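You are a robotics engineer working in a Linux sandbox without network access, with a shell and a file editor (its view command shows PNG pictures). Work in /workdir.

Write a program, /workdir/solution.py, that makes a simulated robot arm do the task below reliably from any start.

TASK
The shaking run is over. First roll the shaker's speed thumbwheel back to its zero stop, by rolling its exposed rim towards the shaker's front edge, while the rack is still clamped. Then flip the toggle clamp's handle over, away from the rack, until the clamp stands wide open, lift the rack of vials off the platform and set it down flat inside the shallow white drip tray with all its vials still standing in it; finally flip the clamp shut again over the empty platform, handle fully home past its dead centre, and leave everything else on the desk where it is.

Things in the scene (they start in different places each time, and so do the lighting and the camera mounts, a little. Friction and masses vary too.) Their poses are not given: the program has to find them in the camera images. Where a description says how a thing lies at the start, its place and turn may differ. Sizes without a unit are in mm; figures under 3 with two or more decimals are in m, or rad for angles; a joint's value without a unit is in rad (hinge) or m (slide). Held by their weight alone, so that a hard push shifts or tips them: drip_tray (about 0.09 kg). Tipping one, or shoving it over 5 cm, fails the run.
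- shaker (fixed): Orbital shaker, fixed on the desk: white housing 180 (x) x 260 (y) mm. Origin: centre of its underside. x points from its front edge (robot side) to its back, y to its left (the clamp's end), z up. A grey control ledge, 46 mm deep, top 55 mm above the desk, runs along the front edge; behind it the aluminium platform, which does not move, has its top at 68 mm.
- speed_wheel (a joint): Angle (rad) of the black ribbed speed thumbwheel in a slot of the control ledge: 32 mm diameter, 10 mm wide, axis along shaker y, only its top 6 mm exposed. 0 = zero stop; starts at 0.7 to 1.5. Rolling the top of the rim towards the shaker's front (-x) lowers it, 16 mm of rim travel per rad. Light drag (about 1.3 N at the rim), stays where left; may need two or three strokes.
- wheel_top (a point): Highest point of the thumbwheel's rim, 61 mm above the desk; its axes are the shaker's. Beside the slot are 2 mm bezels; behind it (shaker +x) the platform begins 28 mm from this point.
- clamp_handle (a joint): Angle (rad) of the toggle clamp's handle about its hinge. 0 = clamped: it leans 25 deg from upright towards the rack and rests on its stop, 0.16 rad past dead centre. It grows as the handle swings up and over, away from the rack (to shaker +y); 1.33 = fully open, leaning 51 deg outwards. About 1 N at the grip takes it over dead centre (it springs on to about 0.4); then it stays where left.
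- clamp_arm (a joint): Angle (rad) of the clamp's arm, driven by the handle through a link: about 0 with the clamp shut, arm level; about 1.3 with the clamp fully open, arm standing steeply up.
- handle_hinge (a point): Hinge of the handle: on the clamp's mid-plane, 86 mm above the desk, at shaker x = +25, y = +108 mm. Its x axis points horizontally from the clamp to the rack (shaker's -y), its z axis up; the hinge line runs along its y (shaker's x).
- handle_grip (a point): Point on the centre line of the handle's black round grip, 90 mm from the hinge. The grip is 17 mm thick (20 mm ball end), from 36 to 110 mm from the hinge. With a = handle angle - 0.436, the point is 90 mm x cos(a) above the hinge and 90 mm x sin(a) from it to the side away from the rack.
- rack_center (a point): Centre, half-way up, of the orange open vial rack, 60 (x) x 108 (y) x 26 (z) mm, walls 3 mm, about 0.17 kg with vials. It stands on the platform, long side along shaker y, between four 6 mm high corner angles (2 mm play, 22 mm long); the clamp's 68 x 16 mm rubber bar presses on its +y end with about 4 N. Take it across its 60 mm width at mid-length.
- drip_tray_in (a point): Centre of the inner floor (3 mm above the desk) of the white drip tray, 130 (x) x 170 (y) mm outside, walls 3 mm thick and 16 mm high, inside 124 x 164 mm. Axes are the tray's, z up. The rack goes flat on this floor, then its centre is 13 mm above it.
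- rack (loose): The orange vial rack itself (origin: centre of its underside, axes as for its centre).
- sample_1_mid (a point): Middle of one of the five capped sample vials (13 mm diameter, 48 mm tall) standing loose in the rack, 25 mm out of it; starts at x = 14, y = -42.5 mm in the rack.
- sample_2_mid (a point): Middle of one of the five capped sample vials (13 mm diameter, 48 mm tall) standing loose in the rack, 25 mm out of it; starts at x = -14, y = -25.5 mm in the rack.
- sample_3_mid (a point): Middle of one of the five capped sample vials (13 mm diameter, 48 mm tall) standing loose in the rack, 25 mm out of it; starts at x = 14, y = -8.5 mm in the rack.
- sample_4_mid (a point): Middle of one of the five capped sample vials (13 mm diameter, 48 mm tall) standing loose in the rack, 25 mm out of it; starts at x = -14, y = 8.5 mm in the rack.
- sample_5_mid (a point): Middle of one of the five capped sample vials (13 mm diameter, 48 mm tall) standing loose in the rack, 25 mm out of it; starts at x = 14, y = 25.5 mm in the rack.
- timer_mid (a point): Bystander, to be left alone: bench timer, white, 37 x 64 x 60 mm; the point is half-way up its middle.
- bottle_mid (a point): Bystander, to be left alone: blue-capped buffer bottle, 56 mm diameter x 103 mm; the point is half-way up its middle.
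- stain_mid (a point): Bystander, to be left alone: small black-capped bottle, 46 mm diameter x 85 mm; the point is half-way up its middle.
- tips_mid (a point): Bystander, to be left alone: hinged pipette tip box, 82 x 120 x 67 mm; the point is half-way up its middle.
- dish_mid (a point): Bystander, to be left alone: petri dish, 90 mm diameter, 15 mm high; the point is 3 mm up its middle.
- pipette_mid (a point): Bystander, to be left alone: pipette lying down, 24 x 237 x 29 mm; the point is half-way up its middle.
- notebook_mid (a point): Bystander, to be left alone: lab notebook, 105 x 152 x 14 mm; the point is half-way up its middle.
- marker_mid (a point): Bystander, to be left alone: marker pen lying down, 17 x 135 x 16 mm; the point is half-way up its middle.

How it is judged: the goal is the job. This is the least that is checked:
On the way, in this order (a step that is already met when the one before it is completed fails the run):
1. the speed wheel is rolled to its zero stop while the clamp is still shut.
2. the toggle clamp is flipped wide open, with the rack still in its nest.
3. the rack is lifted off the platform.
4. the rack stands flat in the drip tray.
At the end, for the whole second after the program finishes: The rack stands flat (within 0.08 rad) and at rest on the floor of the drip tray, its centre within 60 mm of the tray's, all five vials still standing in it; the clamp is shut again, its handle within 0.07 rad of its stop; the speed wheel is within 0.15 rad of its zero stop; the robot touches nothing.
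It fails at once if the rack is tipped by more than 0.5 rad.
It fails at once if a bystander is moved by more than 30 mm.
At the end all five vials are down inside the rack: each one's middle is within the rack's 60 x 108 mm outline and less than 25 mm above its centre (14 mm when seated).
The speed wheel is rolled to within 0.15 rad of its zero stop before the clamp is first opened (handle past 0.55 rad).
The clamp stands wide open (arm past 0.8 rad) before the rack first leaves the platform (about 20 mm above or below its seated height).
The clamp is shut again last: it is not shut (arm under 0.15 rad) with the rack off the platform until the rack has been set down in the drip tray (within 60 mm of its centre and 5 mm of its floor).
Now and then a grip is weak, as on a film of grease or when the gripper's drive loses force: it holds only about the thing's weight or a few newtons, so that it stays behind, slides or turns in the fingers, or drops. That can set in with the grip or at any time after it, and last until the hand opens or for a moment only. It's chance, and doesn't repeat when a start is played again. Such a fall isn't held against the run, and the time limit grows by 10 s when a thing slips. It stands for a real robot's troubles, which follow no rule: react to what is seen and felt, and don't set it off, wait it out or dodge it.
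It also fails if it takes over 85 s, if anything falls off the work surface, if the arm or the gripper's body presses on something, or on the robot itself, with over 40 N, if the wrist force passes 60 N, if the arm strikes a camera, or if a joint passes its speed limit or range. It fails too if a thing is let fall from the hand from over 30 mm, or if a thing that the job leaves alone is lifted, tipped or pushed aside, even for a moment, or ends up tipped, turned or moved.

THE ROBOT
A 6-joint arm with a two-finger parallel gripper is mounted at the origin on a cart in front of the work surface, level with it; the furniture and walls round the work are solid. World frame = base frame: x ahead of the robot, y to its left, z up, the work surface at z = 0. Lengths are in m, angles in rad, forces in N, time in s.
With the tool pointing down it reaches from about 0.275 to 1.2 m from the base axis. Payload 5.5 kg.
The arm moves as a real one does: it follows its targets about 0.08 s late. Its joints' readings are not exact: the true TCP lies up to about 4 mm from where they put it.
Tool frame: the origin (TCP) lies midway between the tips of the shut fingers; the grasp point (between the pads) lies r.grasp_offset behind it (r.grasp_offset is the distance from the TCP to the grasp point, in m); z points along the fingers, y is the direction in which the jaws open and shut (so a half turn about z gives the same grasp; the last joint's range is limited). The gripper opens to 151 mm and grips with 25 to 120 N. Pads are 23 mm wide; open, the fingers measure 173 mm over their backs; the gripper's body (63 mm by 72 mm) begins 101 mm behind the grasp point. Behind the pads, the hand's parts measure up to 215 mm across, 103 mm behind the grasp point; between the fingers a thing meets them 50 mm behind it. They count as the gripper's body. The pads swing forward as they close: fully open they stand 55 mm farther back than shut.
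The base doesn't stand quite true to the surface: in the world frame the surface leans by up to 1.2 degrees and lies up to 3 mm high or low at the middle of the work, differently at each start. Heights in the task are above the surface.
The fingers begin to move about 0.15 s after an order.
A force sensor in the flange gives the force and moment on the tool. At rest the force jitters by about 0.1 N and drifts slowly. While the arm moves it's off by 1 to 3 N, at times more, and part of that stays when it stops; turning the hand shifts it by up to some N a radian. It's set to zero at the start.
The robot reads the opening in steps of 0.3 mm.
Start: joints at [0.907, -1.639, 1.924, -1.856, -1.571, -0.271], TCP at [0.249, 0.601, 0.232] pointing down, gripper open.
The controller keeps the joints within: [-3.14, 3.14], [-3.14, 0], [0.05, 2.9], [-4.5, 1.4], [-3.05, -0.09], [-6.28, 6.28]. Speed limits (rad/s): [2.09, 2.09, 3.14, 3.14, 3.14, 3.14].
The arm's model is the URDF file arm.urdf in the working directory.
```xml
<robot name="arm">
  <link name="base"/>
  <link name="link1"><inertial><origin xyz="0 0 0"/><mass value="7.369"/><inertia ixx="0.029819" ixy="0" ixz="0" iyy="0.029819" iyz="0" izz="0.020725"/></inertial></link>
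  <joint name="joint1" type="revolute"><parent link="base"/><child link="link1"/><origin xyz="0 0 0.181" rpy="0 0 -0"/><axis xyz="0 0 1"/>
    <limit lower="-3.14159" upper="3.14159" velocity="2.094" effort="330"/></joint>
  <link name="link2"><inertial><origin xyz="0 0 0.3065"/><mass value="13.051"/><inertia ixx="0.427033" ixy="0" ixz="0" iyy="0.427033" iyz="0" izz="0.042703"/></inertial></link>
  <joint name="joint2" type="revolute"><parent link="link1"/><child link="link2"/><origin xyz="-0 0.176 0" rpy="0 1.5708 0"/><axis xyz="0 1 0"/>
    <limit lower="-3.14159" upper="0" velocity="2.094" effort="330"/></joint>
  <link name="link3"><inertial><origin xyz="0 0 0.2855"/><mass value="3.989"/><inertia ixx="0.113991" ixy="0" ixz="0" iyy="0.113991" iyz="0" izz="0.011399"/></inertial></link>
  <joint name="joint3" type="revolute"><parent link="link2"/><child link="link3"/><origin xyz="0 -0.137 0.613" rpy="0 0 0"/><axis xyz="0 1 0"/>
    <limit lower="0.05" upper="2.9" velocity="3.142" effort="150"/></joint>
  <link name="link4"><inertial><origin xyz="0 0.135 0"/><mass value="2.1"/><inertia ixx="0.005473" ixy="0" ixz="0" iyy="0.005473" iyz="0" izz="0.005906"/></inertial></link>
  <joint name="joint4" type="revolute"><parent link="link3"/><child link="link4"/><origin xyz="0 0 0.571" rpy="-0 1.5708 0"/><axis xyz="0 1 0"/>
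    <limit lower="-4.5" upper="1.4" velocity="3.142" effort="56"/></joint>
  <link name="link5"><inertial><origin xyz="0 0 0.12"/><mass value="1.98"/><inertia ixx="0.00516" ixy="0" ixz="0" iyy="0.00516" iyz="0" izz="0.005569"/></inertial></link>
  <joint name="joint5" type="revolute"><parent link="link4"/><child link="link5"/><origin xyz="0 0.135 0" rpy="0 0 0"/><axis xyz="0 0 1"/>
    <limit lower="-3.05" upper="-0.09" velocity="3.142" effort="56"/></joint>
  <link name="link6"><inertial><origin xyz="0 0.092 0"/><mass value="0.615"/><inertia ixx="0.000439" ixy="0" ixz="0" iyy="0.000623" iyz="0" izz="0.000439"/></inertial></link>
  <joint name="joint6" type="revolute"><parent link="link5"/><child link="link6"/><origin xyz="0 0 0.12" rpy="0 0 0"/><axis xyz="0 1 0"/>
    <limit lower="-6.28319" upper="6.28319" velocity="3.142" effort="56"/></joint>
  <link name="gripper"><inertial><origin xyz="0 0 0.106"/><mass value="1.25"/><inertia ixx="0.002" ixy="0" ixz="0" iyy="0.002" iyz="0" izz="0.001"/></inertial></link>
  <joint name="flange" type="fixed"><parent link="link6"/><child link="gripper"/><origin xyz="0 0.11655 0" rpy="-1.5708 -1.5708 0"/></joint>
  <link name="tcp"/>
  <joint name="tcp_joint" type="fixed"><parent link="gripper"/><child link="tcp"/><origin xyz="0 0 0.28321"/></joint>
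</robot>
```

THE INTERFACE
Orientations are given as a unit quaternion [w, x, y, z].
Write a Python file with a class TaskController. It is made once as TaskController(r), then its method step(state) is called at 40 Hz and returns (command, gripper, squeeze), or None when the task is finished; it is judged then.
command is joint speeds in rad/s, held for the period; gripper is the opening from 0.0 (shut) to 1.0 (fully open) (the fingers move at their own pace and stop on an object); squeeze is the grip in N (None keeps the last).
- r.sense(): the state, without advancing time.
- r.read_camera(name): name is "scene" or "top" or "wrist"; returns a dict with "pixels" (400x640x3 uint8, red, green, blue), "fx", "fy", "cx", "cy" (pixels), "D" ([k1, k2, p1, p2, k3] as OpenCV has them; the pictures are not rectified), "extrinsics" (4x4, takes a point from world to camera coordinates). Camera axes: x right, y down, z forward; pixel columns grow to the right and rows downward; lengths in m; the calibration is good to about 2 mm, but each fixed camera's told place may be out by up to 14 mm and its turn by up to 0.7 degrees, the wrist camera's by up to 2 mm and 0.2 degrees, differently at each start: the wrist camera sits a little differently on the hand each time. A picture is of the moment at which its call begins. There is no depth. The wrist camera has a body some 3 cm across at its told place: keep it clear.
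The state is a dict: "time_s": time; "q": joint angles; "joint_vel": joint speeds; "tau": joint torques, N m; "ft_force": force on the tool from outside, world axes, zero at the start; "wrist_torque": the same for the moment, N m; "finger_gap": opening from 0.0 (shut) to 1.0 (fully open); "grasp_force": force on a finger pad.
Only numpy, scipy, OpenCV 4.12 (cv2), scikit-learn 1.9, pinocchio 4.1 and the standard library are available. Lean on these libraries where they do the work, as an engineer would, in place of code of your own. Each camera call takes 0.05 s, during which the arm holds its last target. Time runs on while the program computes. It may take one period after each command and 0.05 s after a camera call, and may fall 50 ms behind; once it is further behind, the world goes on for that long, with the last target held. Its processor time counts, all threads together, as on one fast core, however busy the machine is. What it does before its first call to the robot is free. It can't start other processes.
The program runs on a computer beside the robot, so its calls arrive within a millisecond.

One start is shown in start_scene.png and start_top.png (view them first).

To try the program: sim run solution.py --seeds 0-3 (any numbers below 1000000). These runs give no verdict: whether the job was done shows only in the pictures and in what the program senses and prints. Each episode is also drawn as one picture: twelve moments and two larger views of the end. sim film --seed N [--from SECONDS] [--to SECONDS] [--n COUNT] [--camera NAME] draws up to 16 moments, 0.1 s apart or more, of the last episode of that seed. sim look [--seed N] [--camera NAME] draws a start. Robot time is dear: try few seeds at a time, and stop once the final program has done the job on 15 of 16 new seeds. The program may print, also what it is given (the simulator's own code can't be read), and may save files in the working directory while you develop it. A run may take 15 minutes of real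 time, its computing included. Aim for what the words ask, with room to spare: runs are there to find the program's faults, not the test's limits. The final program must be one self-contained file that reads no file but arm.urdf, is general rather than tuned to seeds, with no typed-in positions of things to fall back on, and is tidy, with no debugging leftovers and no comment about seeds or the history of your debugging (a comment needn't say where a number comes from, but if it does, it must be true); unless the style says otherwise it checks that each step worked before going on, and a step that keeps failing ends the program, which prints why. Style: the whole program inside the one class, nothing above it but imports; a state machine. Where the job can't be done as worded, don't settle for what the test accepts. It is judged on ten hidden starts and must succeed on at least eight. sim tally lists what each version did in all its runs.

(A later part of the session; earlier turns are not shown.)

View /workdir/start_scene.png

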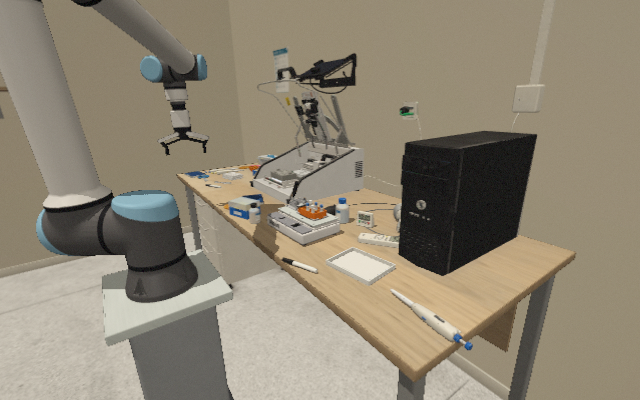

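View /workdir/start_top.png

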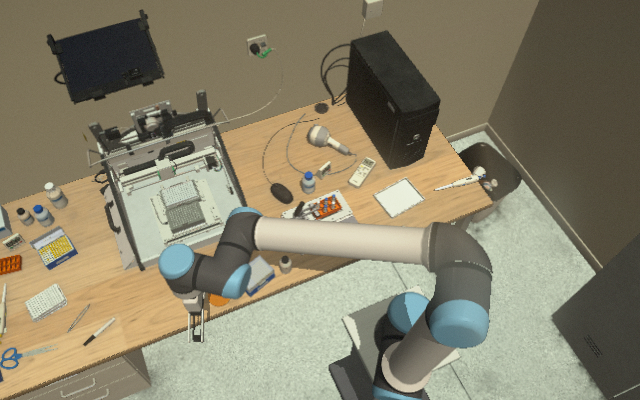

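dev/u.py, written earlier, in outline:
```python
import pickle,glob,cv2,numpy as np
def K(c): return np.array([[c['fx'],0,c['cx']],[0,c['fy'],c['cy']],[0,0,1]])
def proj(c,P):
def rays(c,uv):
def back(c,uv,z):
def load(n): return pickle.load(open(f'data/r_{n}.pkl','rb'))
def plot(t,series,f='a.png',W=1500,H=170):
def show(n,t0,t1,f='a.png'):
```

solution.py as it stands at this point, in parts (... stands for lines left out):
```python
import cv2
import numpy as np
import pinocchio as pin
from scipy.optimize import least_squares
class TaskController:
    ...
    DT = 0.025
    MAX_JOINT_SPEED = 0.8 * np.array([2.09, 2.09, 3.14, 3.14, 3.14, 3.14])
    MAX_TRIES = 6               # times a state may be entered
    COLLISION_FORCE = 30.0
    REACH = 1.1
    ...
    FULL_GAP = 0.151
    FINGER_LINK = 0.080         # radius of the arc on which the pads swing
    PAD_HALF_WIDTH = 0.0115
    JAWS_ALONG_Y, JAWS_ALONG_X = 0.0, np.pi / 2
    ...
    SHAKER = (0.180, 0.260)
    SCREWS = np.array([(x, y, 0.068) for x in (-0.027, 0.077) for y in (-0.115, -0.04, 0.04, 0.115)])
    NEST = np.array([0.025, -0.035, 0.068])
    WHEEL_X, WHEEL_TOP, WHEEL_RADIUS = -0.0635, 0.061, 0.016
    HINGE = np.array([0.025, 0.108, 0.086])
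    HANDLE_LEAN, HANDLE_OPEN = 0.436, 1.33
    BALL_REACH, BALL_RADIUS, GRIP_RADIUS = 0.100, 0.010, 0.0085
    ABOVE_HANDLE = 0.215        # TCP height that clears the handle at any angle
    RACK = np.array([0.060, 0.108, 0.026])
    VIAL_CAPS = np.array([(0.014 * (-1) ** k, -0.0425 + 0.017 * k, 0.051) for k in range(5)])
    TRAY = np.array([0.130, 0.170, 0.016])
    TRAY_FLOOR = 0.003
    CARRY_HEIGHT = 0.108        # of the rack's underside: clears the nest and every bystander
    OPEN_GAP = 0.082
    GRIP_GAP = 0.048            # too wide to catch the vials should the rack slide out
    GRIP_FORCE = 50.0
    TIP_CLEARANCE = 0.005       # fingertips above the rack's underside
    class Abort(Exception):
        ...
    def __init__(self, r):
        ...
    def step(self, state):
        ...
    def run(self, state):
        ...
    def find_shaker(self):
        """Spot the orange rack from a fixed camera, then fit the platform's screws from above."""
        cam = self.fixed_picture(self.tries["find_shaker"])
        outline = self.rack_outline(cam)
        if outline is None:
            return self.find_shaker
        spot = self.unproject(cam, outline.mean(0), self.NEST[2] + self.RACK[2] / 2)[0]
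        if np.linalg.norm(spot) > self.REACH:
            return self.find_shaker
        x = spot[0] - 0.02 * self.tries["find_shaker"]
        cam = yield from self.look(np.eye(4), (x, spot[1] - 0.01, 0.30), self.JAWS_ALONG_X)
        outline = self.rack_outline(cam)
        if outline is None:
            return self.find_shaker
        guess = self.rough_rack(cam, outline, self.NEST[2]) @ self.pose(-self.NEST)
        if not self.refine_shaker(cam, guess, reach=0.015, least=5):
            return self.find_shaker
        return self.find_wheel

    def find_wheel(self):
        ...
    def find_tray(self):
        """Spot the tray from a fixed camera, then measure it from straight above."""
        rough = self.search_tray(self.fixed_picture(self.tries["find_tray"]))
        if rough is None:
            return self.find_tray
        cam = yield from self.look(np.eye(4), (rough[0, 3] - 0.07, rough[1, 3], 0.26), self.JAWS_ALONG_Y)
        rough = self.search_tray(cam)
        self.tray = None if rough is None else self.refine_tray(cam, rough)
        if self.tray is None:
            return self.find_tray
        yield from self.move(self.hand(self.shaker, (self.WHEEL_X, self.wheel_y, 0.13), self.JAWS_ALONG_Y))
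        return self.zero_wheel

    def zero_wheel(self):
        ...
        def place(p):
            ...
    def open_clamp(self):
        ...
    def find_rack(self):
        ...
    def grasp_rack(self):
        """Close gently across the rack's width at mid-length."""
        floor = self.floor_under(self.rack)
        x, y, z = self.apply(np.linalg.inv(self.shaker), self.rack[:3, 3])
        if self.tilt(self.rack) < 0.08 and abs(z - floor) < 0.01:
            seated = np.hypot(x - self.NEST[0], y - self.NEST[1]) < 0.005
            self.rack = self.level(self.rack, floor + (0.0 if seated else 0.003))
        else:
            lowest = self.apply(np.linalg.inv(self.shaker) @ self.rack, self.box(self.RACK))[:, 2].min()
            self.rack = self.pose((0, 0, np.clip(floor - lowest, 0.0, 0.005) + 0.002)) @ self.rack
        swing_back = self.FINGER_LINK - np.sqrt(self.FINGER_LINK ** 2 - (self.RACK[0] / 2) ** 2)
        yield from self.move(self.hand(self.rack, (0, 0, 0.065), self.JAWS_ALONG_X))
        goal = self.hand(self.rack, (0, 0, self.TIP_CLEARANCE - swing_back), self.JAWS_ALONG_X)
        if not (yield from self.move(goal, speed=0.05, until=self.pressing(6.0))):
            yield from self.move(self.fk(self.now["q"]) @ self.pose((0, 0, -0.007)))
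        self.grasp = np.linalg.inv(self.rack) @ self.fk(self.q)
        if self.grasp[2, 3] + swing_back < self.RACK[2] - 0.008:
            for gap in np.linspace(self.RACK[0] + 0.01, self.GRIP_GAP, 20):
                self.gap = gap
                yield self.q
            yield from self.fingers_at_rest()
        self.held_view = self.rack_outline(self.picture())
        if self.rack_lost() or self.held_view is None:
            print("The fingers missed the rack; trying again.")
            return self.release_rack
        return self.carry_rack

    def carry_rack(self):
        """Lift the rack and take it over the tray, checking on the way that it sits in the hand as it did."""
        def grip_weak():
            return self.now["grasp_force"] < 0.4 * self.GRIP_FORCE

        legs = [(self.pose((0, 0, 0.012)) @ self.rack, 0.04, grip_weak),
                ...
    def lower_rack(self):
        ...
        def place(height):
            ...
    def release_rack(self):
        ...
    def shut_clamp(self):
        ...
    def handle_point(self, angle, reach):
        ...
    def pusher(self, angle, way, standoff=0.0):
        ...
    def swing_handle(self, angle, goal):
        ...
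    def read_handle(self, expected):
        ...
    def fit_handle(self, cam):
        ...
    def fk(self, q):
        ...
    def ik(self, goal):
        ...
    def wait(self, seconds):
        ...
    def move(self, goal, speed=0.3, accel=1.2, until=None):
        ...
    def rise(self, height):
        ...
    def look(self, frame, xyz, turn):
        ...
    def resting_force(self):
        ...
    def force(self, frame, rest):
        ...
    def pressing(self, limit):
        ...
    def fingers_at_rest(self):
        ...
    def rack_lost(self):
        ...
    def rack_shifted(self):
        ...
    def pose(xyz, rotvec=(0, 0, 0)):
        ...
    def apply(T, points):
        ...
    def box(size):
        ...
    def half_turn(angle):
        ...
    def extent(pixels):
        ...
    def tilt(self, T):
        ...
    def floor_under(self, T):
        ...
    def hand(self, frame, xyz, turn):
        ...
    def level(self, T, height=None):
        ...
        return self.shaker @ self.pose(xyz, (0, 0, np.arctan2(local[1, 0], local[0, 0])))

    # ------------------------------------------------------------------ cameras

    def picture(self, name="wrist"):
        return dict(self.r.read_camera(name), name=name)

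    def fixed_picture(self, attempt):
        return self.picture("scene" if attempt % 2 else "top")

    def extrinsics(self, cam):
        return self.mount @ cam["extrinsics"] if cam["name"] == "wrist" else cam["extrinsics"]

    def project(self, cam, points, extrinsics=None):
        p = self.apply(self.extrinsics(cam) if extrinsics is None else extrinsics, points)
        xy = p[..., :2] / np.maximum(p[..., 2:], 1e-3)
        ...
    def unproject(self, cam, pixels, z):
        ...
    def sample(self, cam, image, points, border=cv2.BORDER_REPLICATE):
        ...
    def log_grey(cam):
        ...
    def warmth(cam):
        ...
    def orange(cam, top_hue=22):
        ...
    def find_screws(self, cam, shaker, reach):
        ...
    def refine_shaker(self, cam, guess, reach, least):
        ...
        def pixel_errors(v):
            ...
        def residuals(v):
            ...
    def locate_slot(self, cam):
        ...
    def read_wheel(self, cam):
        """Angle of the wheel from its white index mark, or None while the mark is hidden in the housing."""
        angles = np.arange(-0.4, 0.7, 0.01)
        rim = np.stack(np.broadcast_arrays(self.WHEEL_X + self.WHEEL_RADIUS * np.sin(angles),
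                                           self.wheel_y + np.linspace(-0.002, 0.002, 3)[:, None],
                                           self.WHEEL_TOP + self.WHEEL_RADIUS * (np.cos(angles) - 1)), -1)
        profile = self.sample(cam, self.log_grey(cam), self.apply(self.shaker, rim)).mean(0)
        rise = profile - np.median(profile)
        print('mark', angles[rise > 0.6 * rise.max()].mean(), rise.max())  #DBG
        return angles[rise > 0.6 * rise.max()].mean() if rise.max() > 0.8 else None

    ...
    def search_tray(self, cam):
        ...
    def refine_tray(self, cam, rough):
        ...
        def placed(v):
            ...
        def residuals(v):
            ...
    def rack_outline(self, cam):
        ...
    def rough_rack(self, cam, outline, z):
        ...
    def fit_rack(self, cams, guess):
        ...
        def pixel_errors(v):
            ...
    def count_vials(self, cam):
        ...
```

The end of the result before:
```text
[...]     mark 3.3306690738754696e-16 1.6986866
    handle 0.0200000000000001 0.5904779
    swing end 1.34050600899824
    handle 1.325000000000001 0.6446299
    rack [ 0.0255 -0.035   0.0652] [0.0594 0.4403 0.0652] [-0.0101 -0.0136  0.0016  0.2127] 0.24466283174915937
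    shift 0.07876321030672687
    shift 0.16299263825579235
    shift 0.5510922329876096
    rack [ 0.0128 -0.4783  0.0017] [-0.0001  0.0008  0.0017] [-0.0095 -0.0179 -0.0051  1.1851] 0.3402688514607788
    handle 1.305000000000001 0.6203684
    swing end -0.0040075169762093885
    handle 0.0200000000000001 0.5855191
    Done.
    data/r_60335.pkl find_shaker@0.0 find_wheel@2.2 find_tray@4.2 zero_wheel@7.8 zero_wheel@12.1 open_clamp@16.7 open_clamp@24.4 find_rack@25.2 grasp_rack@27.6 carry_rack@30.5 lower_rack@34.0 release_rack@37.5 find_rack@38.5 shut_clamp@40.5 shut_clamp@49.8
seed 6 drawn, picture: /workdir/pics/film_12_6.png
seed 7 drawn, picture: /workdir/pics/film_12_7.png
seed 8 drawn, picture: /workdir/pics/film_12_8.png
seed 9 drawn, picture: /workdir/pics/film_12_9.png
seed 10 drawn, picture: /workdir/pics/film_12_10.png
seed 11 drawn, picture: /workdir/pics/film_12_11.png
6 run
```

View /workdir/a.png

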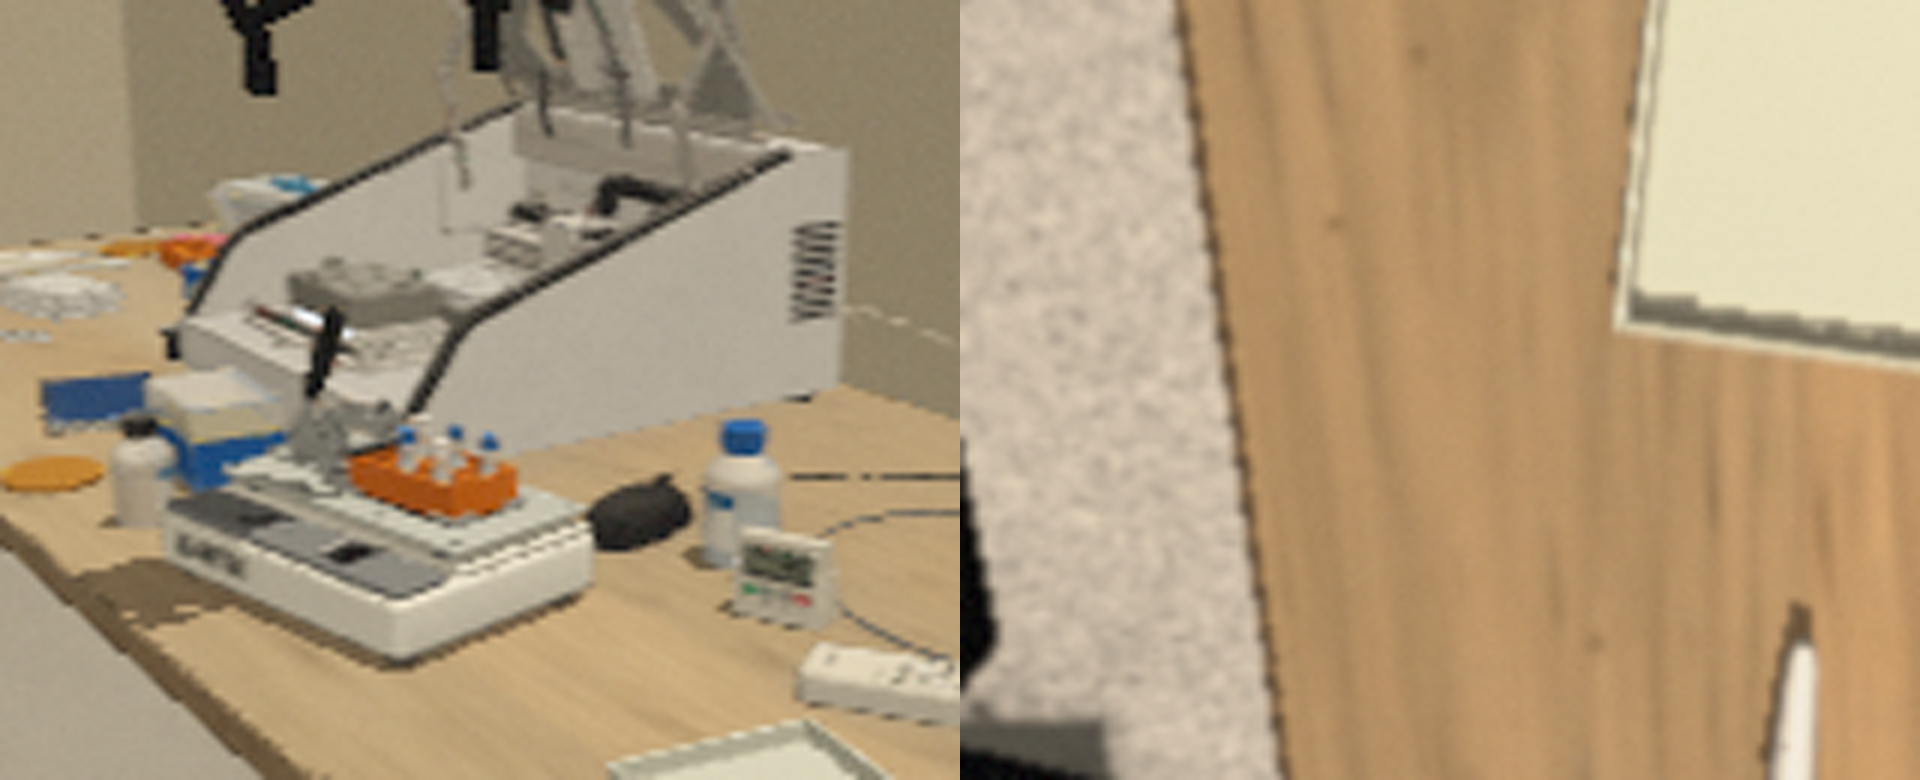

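```bash
cd /workdir; python - <<'E'
s=open('solution.py').read()
def rep(a,b):
    global s
    assert a in s,a
    s=s.replace(a,b)
rep('''        """Spot the tray from a fixed camera, then measure it from straight above."""
        rough = self.search_tray(self.fixed_picture(self.tries["find_tray"]))
''','''        """Spot the tray from the scene camera or from high over the shaker, then measure it from straight above."""
        if self.tries["find_tray"] % 2:
            cam = self.picture("scene")
        else:
            cam = yield from self.look(np.eye(4), self.shaker[:3, 3] + (-0.1, 0, 0.45), self.JAWS_ALONG_Y)
        rough = self.search_tray(cam)
''')
rep('''self.fixed_picture(self.tries["find_shaker"])''','''self.picture("scene" if self.tries["find_shaker"] % 2 else "top")''')
rep('''    def fixed_picture(self, attempt):
        return self.picture("scene" if attempt % 2 else "top")

''','')
rep("if rise.max() > 0.8 else","if rise.max() > 0.65 else")
open('solution.py','w').write(s)
E
cat > dev/v7.py <<'E'
from u import *
src=open('solution.py').read().replace("None, 0.1\n","None, -1\n");exec(src);s=TaskController.__new__(TaskController)
for n in(48277,57710,33810,60335,24884,41566):
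  D=load(n);P=D['pics'];s.shaker=D['shaker'];s.mount=D['mount'];c=dict([c for c in P if c['state']=='find_tray' or c['name']=='scene'][0])
  s.search_tray(c);im=c['pixels'].copy();B=s.project(c,s.apply(D['tray'],s.box(s.TRAY*1.6)))
  cv2.fillConvexPoly(im,cv2.convexHull(B.astype('i4')),(0,0,0));c['pixels']=im;print('   false:',end='');s.search_tray(c)
E
python dev/v7.py
cat > dev/inj.py <<'E'

class TaskController(TaskController):
    t_inj=None
    def step(s,st):
        o=super().step(st)
        if o and s.t_inj is None and s.ev and s.ev[-1][0]=='carry_rack':
            p=s.fk(st['q'])[:3,3];a=(s.shaker@np.r_[s.NEST,1])[:3];f=np.linalg.norm(p[:2]-a[:2])/np.linalg.norm(s.tray[:2,3]-a[:2])
            if f>FRAC: s.t_inj=st['time_s'];print('INJECT',s.t_inj)
        if o and s.t_inj and st['time_s']<s.t_inj+.2: o=(o[0],.064/.151,o[2])
        return o
E
for a in "12 0.01" "13 0.3"; do set -- $a; (cat solution.py dev/log.py dev/inj.py; echo "FRAC=$2") > dev/t.py; sim run dev/t.py --seeds $1; done
```

```text
tray scene 0.16425696 [ 0.4628 -0.3161  0.0046]
   false:tray scene 0.11557198 [0.5033 0.4145 0.0039]
tray scene 0.1470516 [ 0.4726 -0.2367  0.0041]
   false:tray scene 0.115227364 [ 0.5597  0.2733 -0.0023]
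tray scene 0.13956147 [ 0.4849 -0.3055  0.0016]
   false:tray scene 0.12701973 [0.4579 0.478  0.0042]
tray scene 0.24293217 [ 0.4548 -0.3422  0.0017]
   false:tray scene 0.096640244 [ 0.2039 -0.4977  0.0025]
tray scene 0.1990623 [ 0.506  -0.2297  0.0029]
   false:tray scene 0.13127106 [ 0.5405  0.589  -0.0035]
tray scene 0.2334325 [ 0.4763 -0.3307 -0.0025]
   false:tray scene 0.109552816 [0.5692 0.2894 0.0028]
seed 12: ran (85.95 s, 0.05 s of it while the program computed)
  peaks (forces smoothed over 0.04 s; joint_speed as a share of its limit): {'wrist_N': 15.57, 'joint_speed': 0.59}
  printed:
    shaker [ 0.5635  0.0155  0.004  -0.0154 -0.0038  0.1402  0.     -0.     -0.     -0.0004  0.0002  0.0001] 7 0.05969641204567162
    shaker [ 0.5658  0.0151  0.0041 -0.0168 -0.0065  0.1405 -0.0013 -0.0002 -0.0001  0.     -0.0017 -0.0003] 7 0.047456532529986974
    slot -0.05499999999999994 0.9060502
    tray scene 0.2275336 [ 0.5114 -0.2951  0.0087]
    tray wrist 0.41896814 [ 0.518  -0.2861  0.0086]
    tray fit [ 0.5143 -0.2858  0.0086] [-0.0037 -0.0003 -0.0164 -0.0001] [0.0001 0.0003]
    mark 0.10000000000000041 1.4179878
    mark 0.05000000000000038 1.4391563
    mark 0.05000000000000038 1.4329834
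    handle 0.010000000000000092 0.6035275
    swing end 1.3360181624922893
    handle 1.3150000000000013 0.6368348
    rack [ 0.026  -0.0349  0.0681] [0.0296 0.2807 0.0681] [-0.0196 -0.0203  0.0009  0.4798] 0.23130778419445944
    shift 0.04606822029664275
    shift 0.3841817331212758
    INJECT 36.325
    The grip on the rack is not sound; setting it down.
    rack [ 0.0091 -0.0807  0.0739] [0.0285 0.2319 0.0739] [-0.0907 -0.0091  0.008   0.3668] 0.2787300452818005
    shift 0.2191739897071517
    shift 0.22098232933455483
    shift 1.5053647309901608
    rack [-0.0909 -0.2872  0.0091] [0.0009 0.0041 0.0091] [-0.125  -0.0507  0.0104  1.0128] 0.32963021211908355
    shift 0.2520769381275725
    shift 0.22587730874192294
    shift 0.17328942730267638
    rack [-0.0917 -0.2898  0.0086] [0.001  0.0013 0.0086] [-0.1185 -0.0497  0.0119  0.9179] 0.39078654089306714
    The grip on the rack is not sound; setting it down.
    rack [-0.0907 -0.291   0.0091] [0.0024 0.0006 0.0091] [-0.107  -0.052   0.0066  1.0037] 0.30081973860286726
    shift 0.14377679441312413
    shift 0.27963810475608075
    shift 0.2376146050710526
    rack [-0.0922 -0.2903  0.0089] [0.0007 0.0008 0.0089] [-0.1236 -0.0335  0.0031  0.8072] 0.29945810032044834
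    shift 0.14483497457806582
    shift 0.06158674593957711
    shift 0.07761863539153858
    Stopped in find_rack: it has not worked in 6 tries.
    data/r_44532.pkl find_shaker@0.0 find_wheel@2.7 find_tray@4.5 zero_wheel@7.3 zero_wheel@12.1 zero_wheel@16.1 open_clamp@21.1 open_clamp@28.8 find_rack@29.6 grasp_rack@31.9 carry_rack@34.9 lower_rack@36.8 release_rack@36.8 find_rack@37.9 grasp_rack@40.7 carry_rack@43.6 lower_rack@46.2 release_rack@48.2 find_rack@49.3 grasp_rack@51.1 carry_rack@54.1 lower_rack@55.9 release_rack@57.8 find_rack@58.9 grasp_rack@60.7 carry_rack@63.8 lower_rack@63.8 release_rack@64.2 find_rack@65.2 grasp_rack@67.1 carry_rack@70.0 lower_rack@71.8 release_rack@73.8 find_rack@74.9 grasp_rack@76.8 carry_rack@79.7 lower_rack@81.5 release_rack@83.4 find_rack@84.5
seed 12 drawn, picture: /workdir/pics/film_13_12.png
1 run
seed 13: ran (62.1 s)
  peaks (forces smoothed over 0.04 s; joint_speed as a share of its limit): {'wrist_N': 11.63, 'joint_speed': 0.64}
  printed:
    shaker [ 0.4885 -0.0411  0.003   0.0007  0.0111 -0.02    0.     -0.     -0.      0.     -0.0003 -0.0001] 8 0.05779416948707272
    shaker [ 0.4878 -0.0412  0.0029  0.0001  0.0168 -0.0195  0.     -0.0002 -0.0001 -0.0002  0.0003  0.0001] 8 0.05980899366699255
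    slot -0.05449999999999994 0.51009274
    tray scene 0.18335845 [ 0.5276 -0.3283  0.0022]
    tray wrist 0.3243943 [ 0.5269 -0.3333  0.0022]
    tray fit [ 0.5255 -0.3321  0.0022] [-0.0016  0.001  -0.0014  0.0001] [0.0001 0.0002]
    mark 0.16500000000000048 1.0957565
    mark 0.02000000000000035 1.0313749
    mark 0.02000000000000035 1.0457449
    handle 8.326672684688674e-17 0.5349459
    swing end 1.3367649118958644
    handle 1.305000000000001 0.58478785
    rack [ 0.0255 -0.0351  0.0674] [-0.0447  0.2516  0.0674] [-0.0076 -0.0048 -0.0036  0.6504] 0.22817315272164507
    shift 0.1956161028199231
    shift 0.20875381351136932
    INJECT 36.325
    The grip on the rack is not sound; setting it down.
    rack [ 0.0472 -0.2074  0.015 ] [-0.0049  0.0827  0.015 ] [ 0.1939 -0.0812  0.0037  0.6121] 0.2487404319775776
    shift 0.36320596308541675
    shift 0.635903453520032
    shift 0.9677308153496266
    rack [ 0.0431 -0.2919  0.0085] [ 0.0001 -0.0018  0.0085] [-0.0759 -0.0041  0.0038  0.8827] 0.2814348398387049
    handle 1.3100000000000012 0.5852306
    swing end -0.012256008998242047
    handle -0.01499999999999993 0.5545378
    Stopped in shut_clamp: only 0 vials can be seen standing in the rack.
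    data/r_40062.pkl find_shaker@0.0 find_wheel@2.8 find_tray@4.7 zero_wheel@7.3 zero_wheel@12.0 zero_wheel@15.9 open_clamp@20.8 open_clamp@28.4 find_rack@29.2 grasp_rack@31.6 carry_rack@34.5 lower_rack@36.8 release_rack@36.8 find_rack@37.9 grasp_rack@40.6 carry_rack@43.5 lower_rack@45.9 release_rack@47.9 find_rack@48.9 shut_clamp@50.8 shut_clamp@59.6
seed 13 drawn, picture: /workdir/pics/film_14_13.png
1 run
```

```bash
cd /workdir; python -c "
from dev.u import *
sheet(44532,35,52,'a.png',4,.75);sheet(40062,35,52,'b.png',4,.75)"; sim film --seed 13 --from 36.2 --to 37.4 --n 12 --camera wrist
```

View /workdir/a.png

View /workdir/b.png

```text
picture: /workdir/pics/part_0_13.png
```

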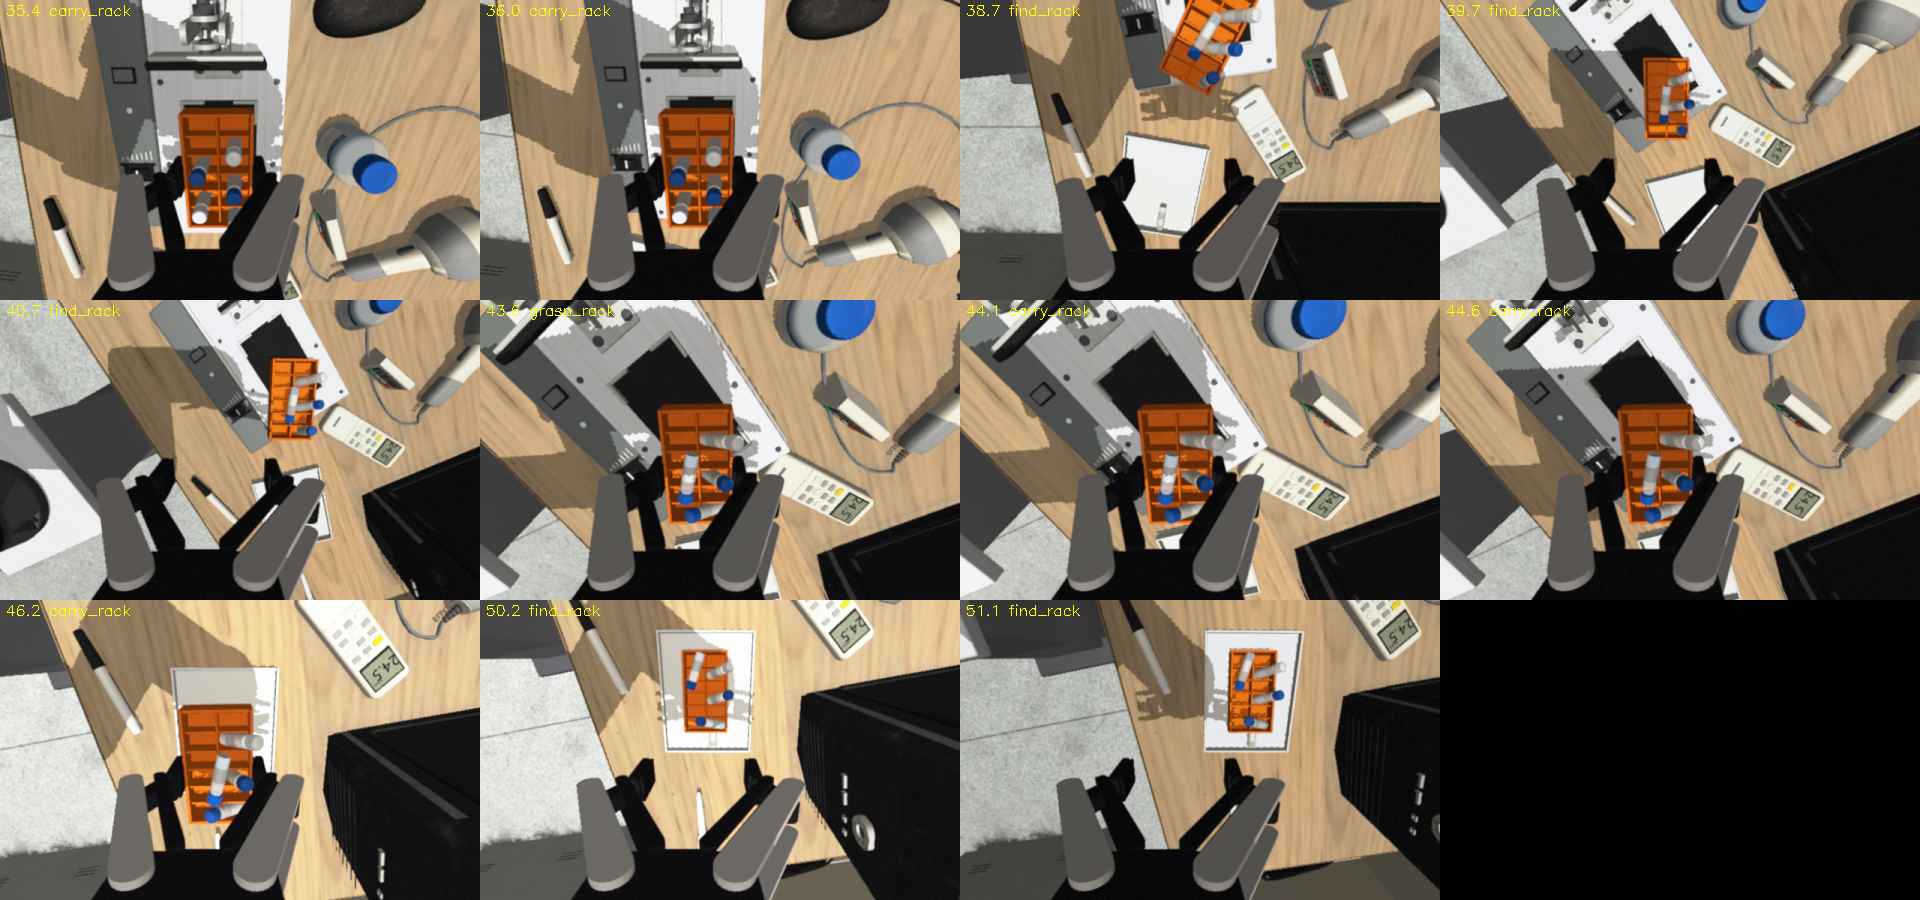

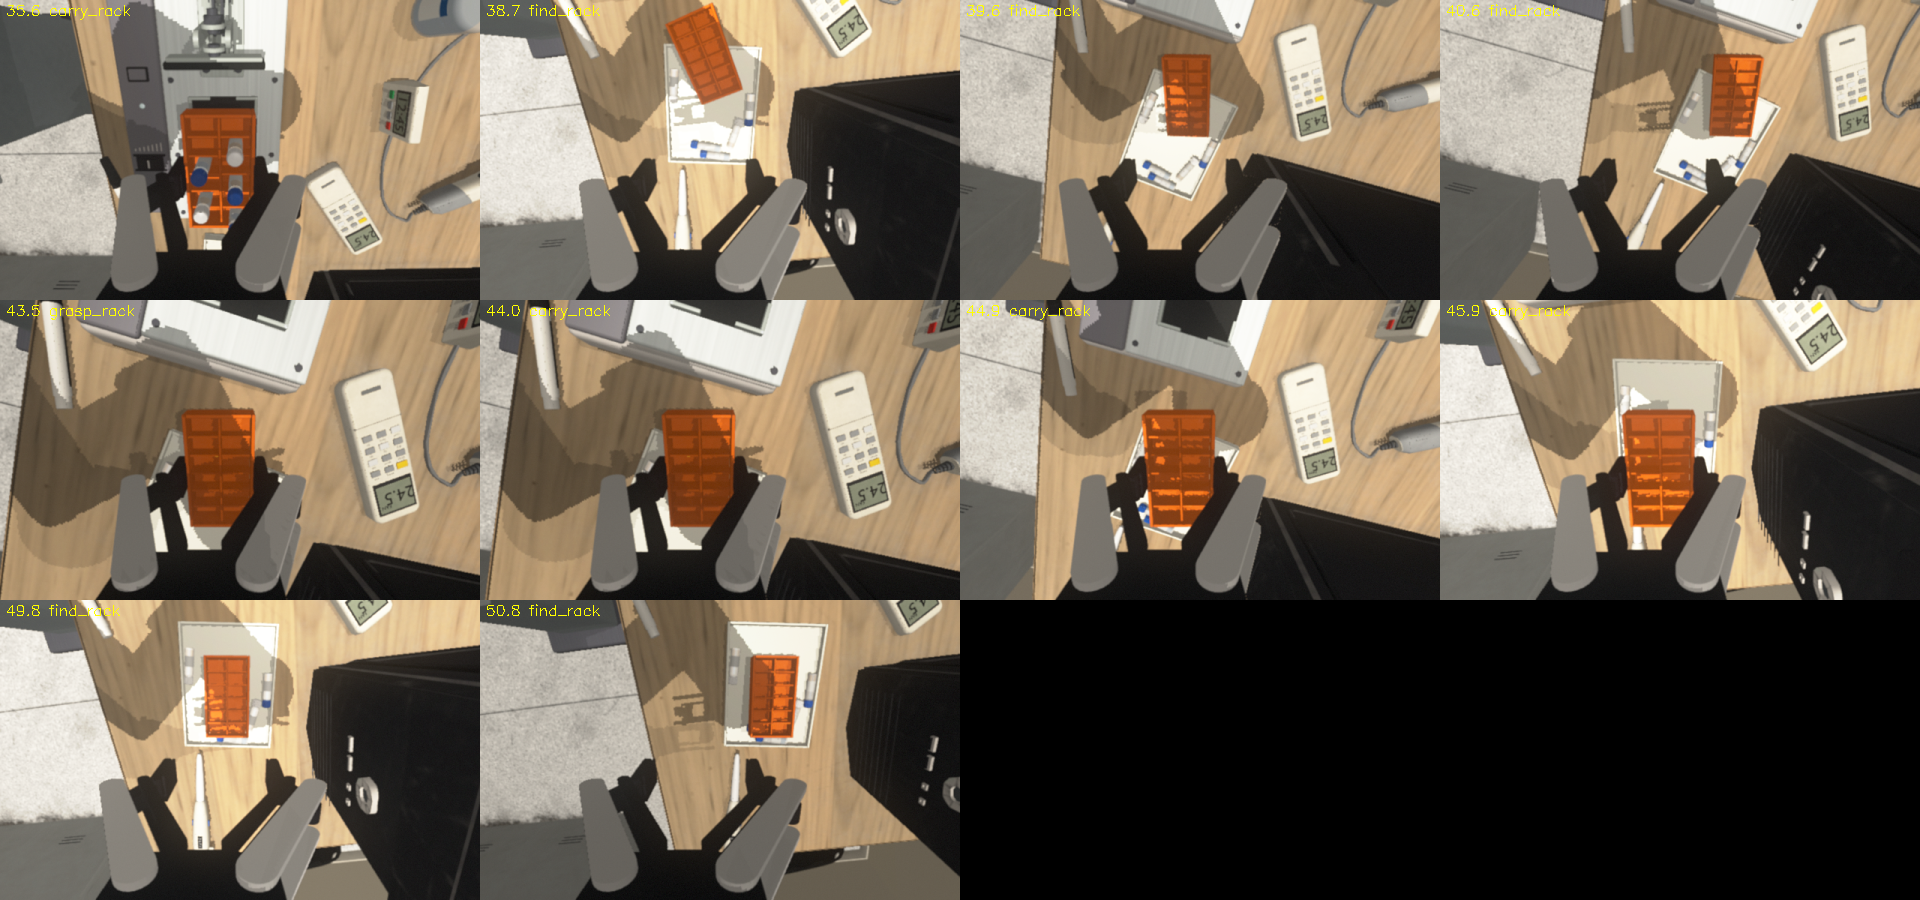

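View /workdir/pics/part_0_13.png

```bash
cd /workdir; python -c "
from dev.u import *
for n,a,b in((44532,63.3,64.4),(49124,33.7,34.9)):
  L=load(n)['L'];L=L[(L[:,0]>a)&(L[:,0]<b)];print(np.c_[L[:,0],L[:,6]*1e3,L[:,9],L[:,13]*151,L[:,14]].round(2))
"; sim film --seed 12 --from 36.3 --to 37.4 --n 12 --camera wrist
```

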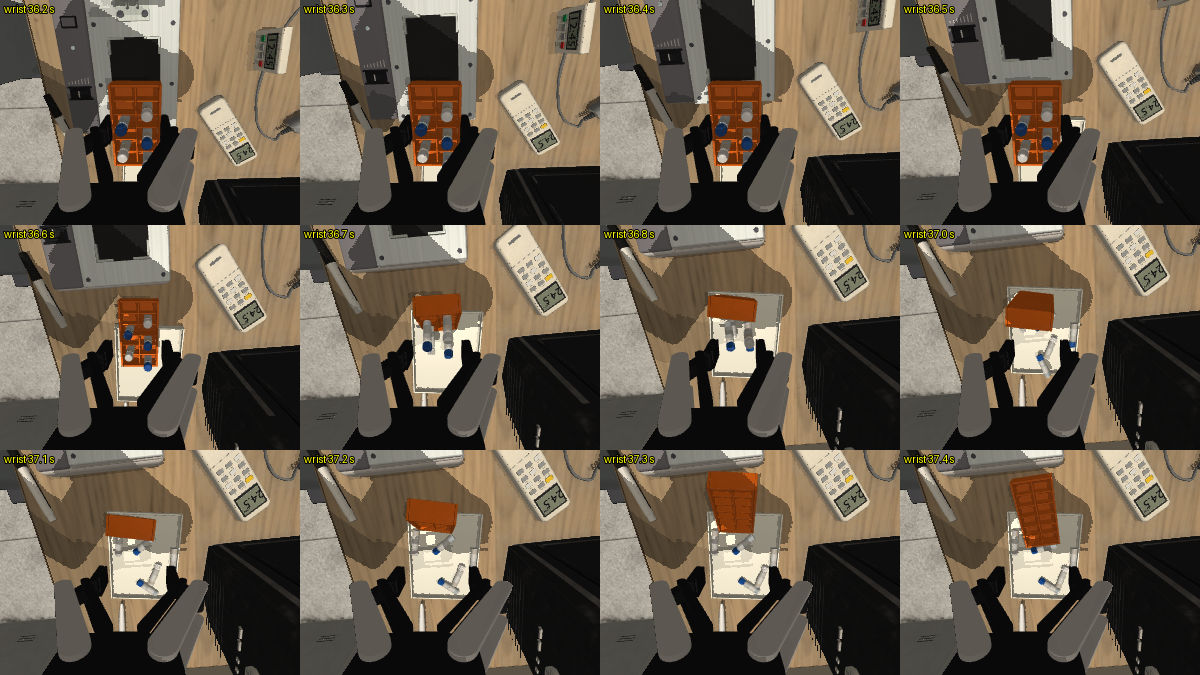

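```text
[[63.32 17.64  5.92 59.44 29.87]
 [63.35 17.78  7.74 58.52 47.57]
 [63.38 17.89  6.98 58.52 52.02]
 [63.4  17.91  6.32 58.52 52.  ]
 [63.42 17.91  6.6  58.52 51.99]
 [63.45 17.91  6.42 58.52 51.99]
 [63.48 17.91  6.7  58.52 51.99]
 [63.5  17.87  4.23 58.22 54.52]
 [63.52 17.83  4.55 58.22 54.48]
 [63.55 17.82  0.71 58.83 41.94]
 [63.58 17.72  0.5  59.44 17.83]
 [63.6  17.62  0.8  59.75  7.59]
 [63.62 17.57  0.73 60.06  4.42]
 [63.65 17.54  1.13 60.06  3.51]
 [63.68 17.54  1.09 60.06  3.21]
 [63.7  17.53  1.01 60.06  3.08]
 [63.72 17.53  1.15 60.06  3.02]
 [63.75 17.53  0.98 60.06  3.  ]
 [63.82 17.52  0.72 60.06  2.99]
 [63.85 17.53  1.13 60.06  2.98]
 [63.88 17.53  1.13 60.06  2.98]
 [63.9  17.52  1.15 60.06  2.98]
 [63.92 17.53  0.59 60.06  2.98]
 [63.95 17.52  1.19 60.06  2.98]
 [63.98 17.53  1.17 60.06  2.98]
 [64.   17.52  0.73 60.06  2.98]
 [64.03 17.52  1.1  60.06  2.98]
 [64.05 17.53  0.94 60.06  2.98]
 [64.08 17.53  0.67 60.06  2.98]
 [64.1  17.47  2.46 60.06  2.97]
 [64.12 16.73  1.25 60.06  3.02]
 [64.15 15.56 -1.73 60.06  3.04]
 [64.18 15.09 -1.47 60.06  3.05]
 [64.2  15.53  7.32 58.52 56.28]
 [64.22 16.09  8.75 58.52 56.28]
 [64.25 16.37 10.45 58.52 56.54]
 [64.28 16.35 13.46 58.52 56.94]
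 [64.3  16.29 15.62 58.52 57.17]
 [64.32 16.26 16.44 58.52 57.24]
 [64.35 16.26 16.16 58.52 57.25]
 [64.38 16.18  1.55 60.97  0.  ]]
[[33.72 62.64 -0.63 71.7   0.  ]
 [33.75 62.65 -0.61 67.72  0.  ]
 [33.78 62.65 -0.8  63.73  0.  ]
 [33.8  62.65 13.74 59.75  8.28]
 [33.83 63.13  2.07 58.52 53.85]
 [33.85 63.09  3.46 58.52 54.34]
 [33.88 63.09  4.54 58.52 54.49]
 [33.9  63.09  4.69 58.52 54.43]
 [33.92 63.09  4.57 58.52 54.43]
 [33.95 63.09  4.32 58.52 54.43]
 [34.02 63.07  0.13 59.14 41.44]
 [34.05 62.93 -1.43 59.75 16.76]
 [34.08 62.86 -1.35 59.75  7.05]
 [34.1  62.96 -1.5  60.06  3.92]
 [34.12 63.34 -1.3  60.06  3.19]
 [34.15 64.04 -1.98 60.06  2.91]
 [34.17 65.07 -1.59 60.06  2.72]
 [34.2  66.37 -1.36 60.06  2.55]
 [34.22 67.85 -0.93 60.06  2.46]
 [34.25 69.42 -1.13 60.06  2.29]
 [34.28 70.92 -0.98 60.06  2.11]
 [34.3  72.23 -0.13 60.06  1.96]
 [34.33 73.26 -0.47 60.06  1.85]
 [34.35 73.98 -0.02 60.06  1.78]
 [34.38 74.4  -0.07 60.06  1.74]
 [34.4  74.61 -0.87 60.06  2.06]
 [34.42 74.71 -0.47 60.06  2.39]
 [34.45 74.75 -0.59 60.06  2.56]
 [34.48 74.75 -0.7  60.06  2.59]
 [34.55 74.73 -0.5  60.06  2.68]
 [34.58 74.73 -0.6  60.06  2.69]
 [34.6  74.76 -1.31 60.06  2.78]
 [34.62 74.87 -1.83 60.06  2.78]
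 [34.65 75.17 -2.15 60.06  2.75]
 [34.67 75.75 -2.14 60.06  2.7 ]
 [34.7  76.65 -1.91 60.06  2.61]
 [34.72 77.92 -2.63 60.06  2.66]
 [34.75 79.54 -1.84 60.06  2.67]
 [34.78 81.5  -2.27 60.06  2.68]
 [34.8  83.71 -1.85 59.75  2.65]
 [34.83 86.13 -1.16 56.69  0.  ]
 [34.85 88.66 -1.26 50.56  0.  ]
 [34.88 91.18 -0.56 48.41  0.  ]]
picture: /workdir/pics/part_1_12.png
```

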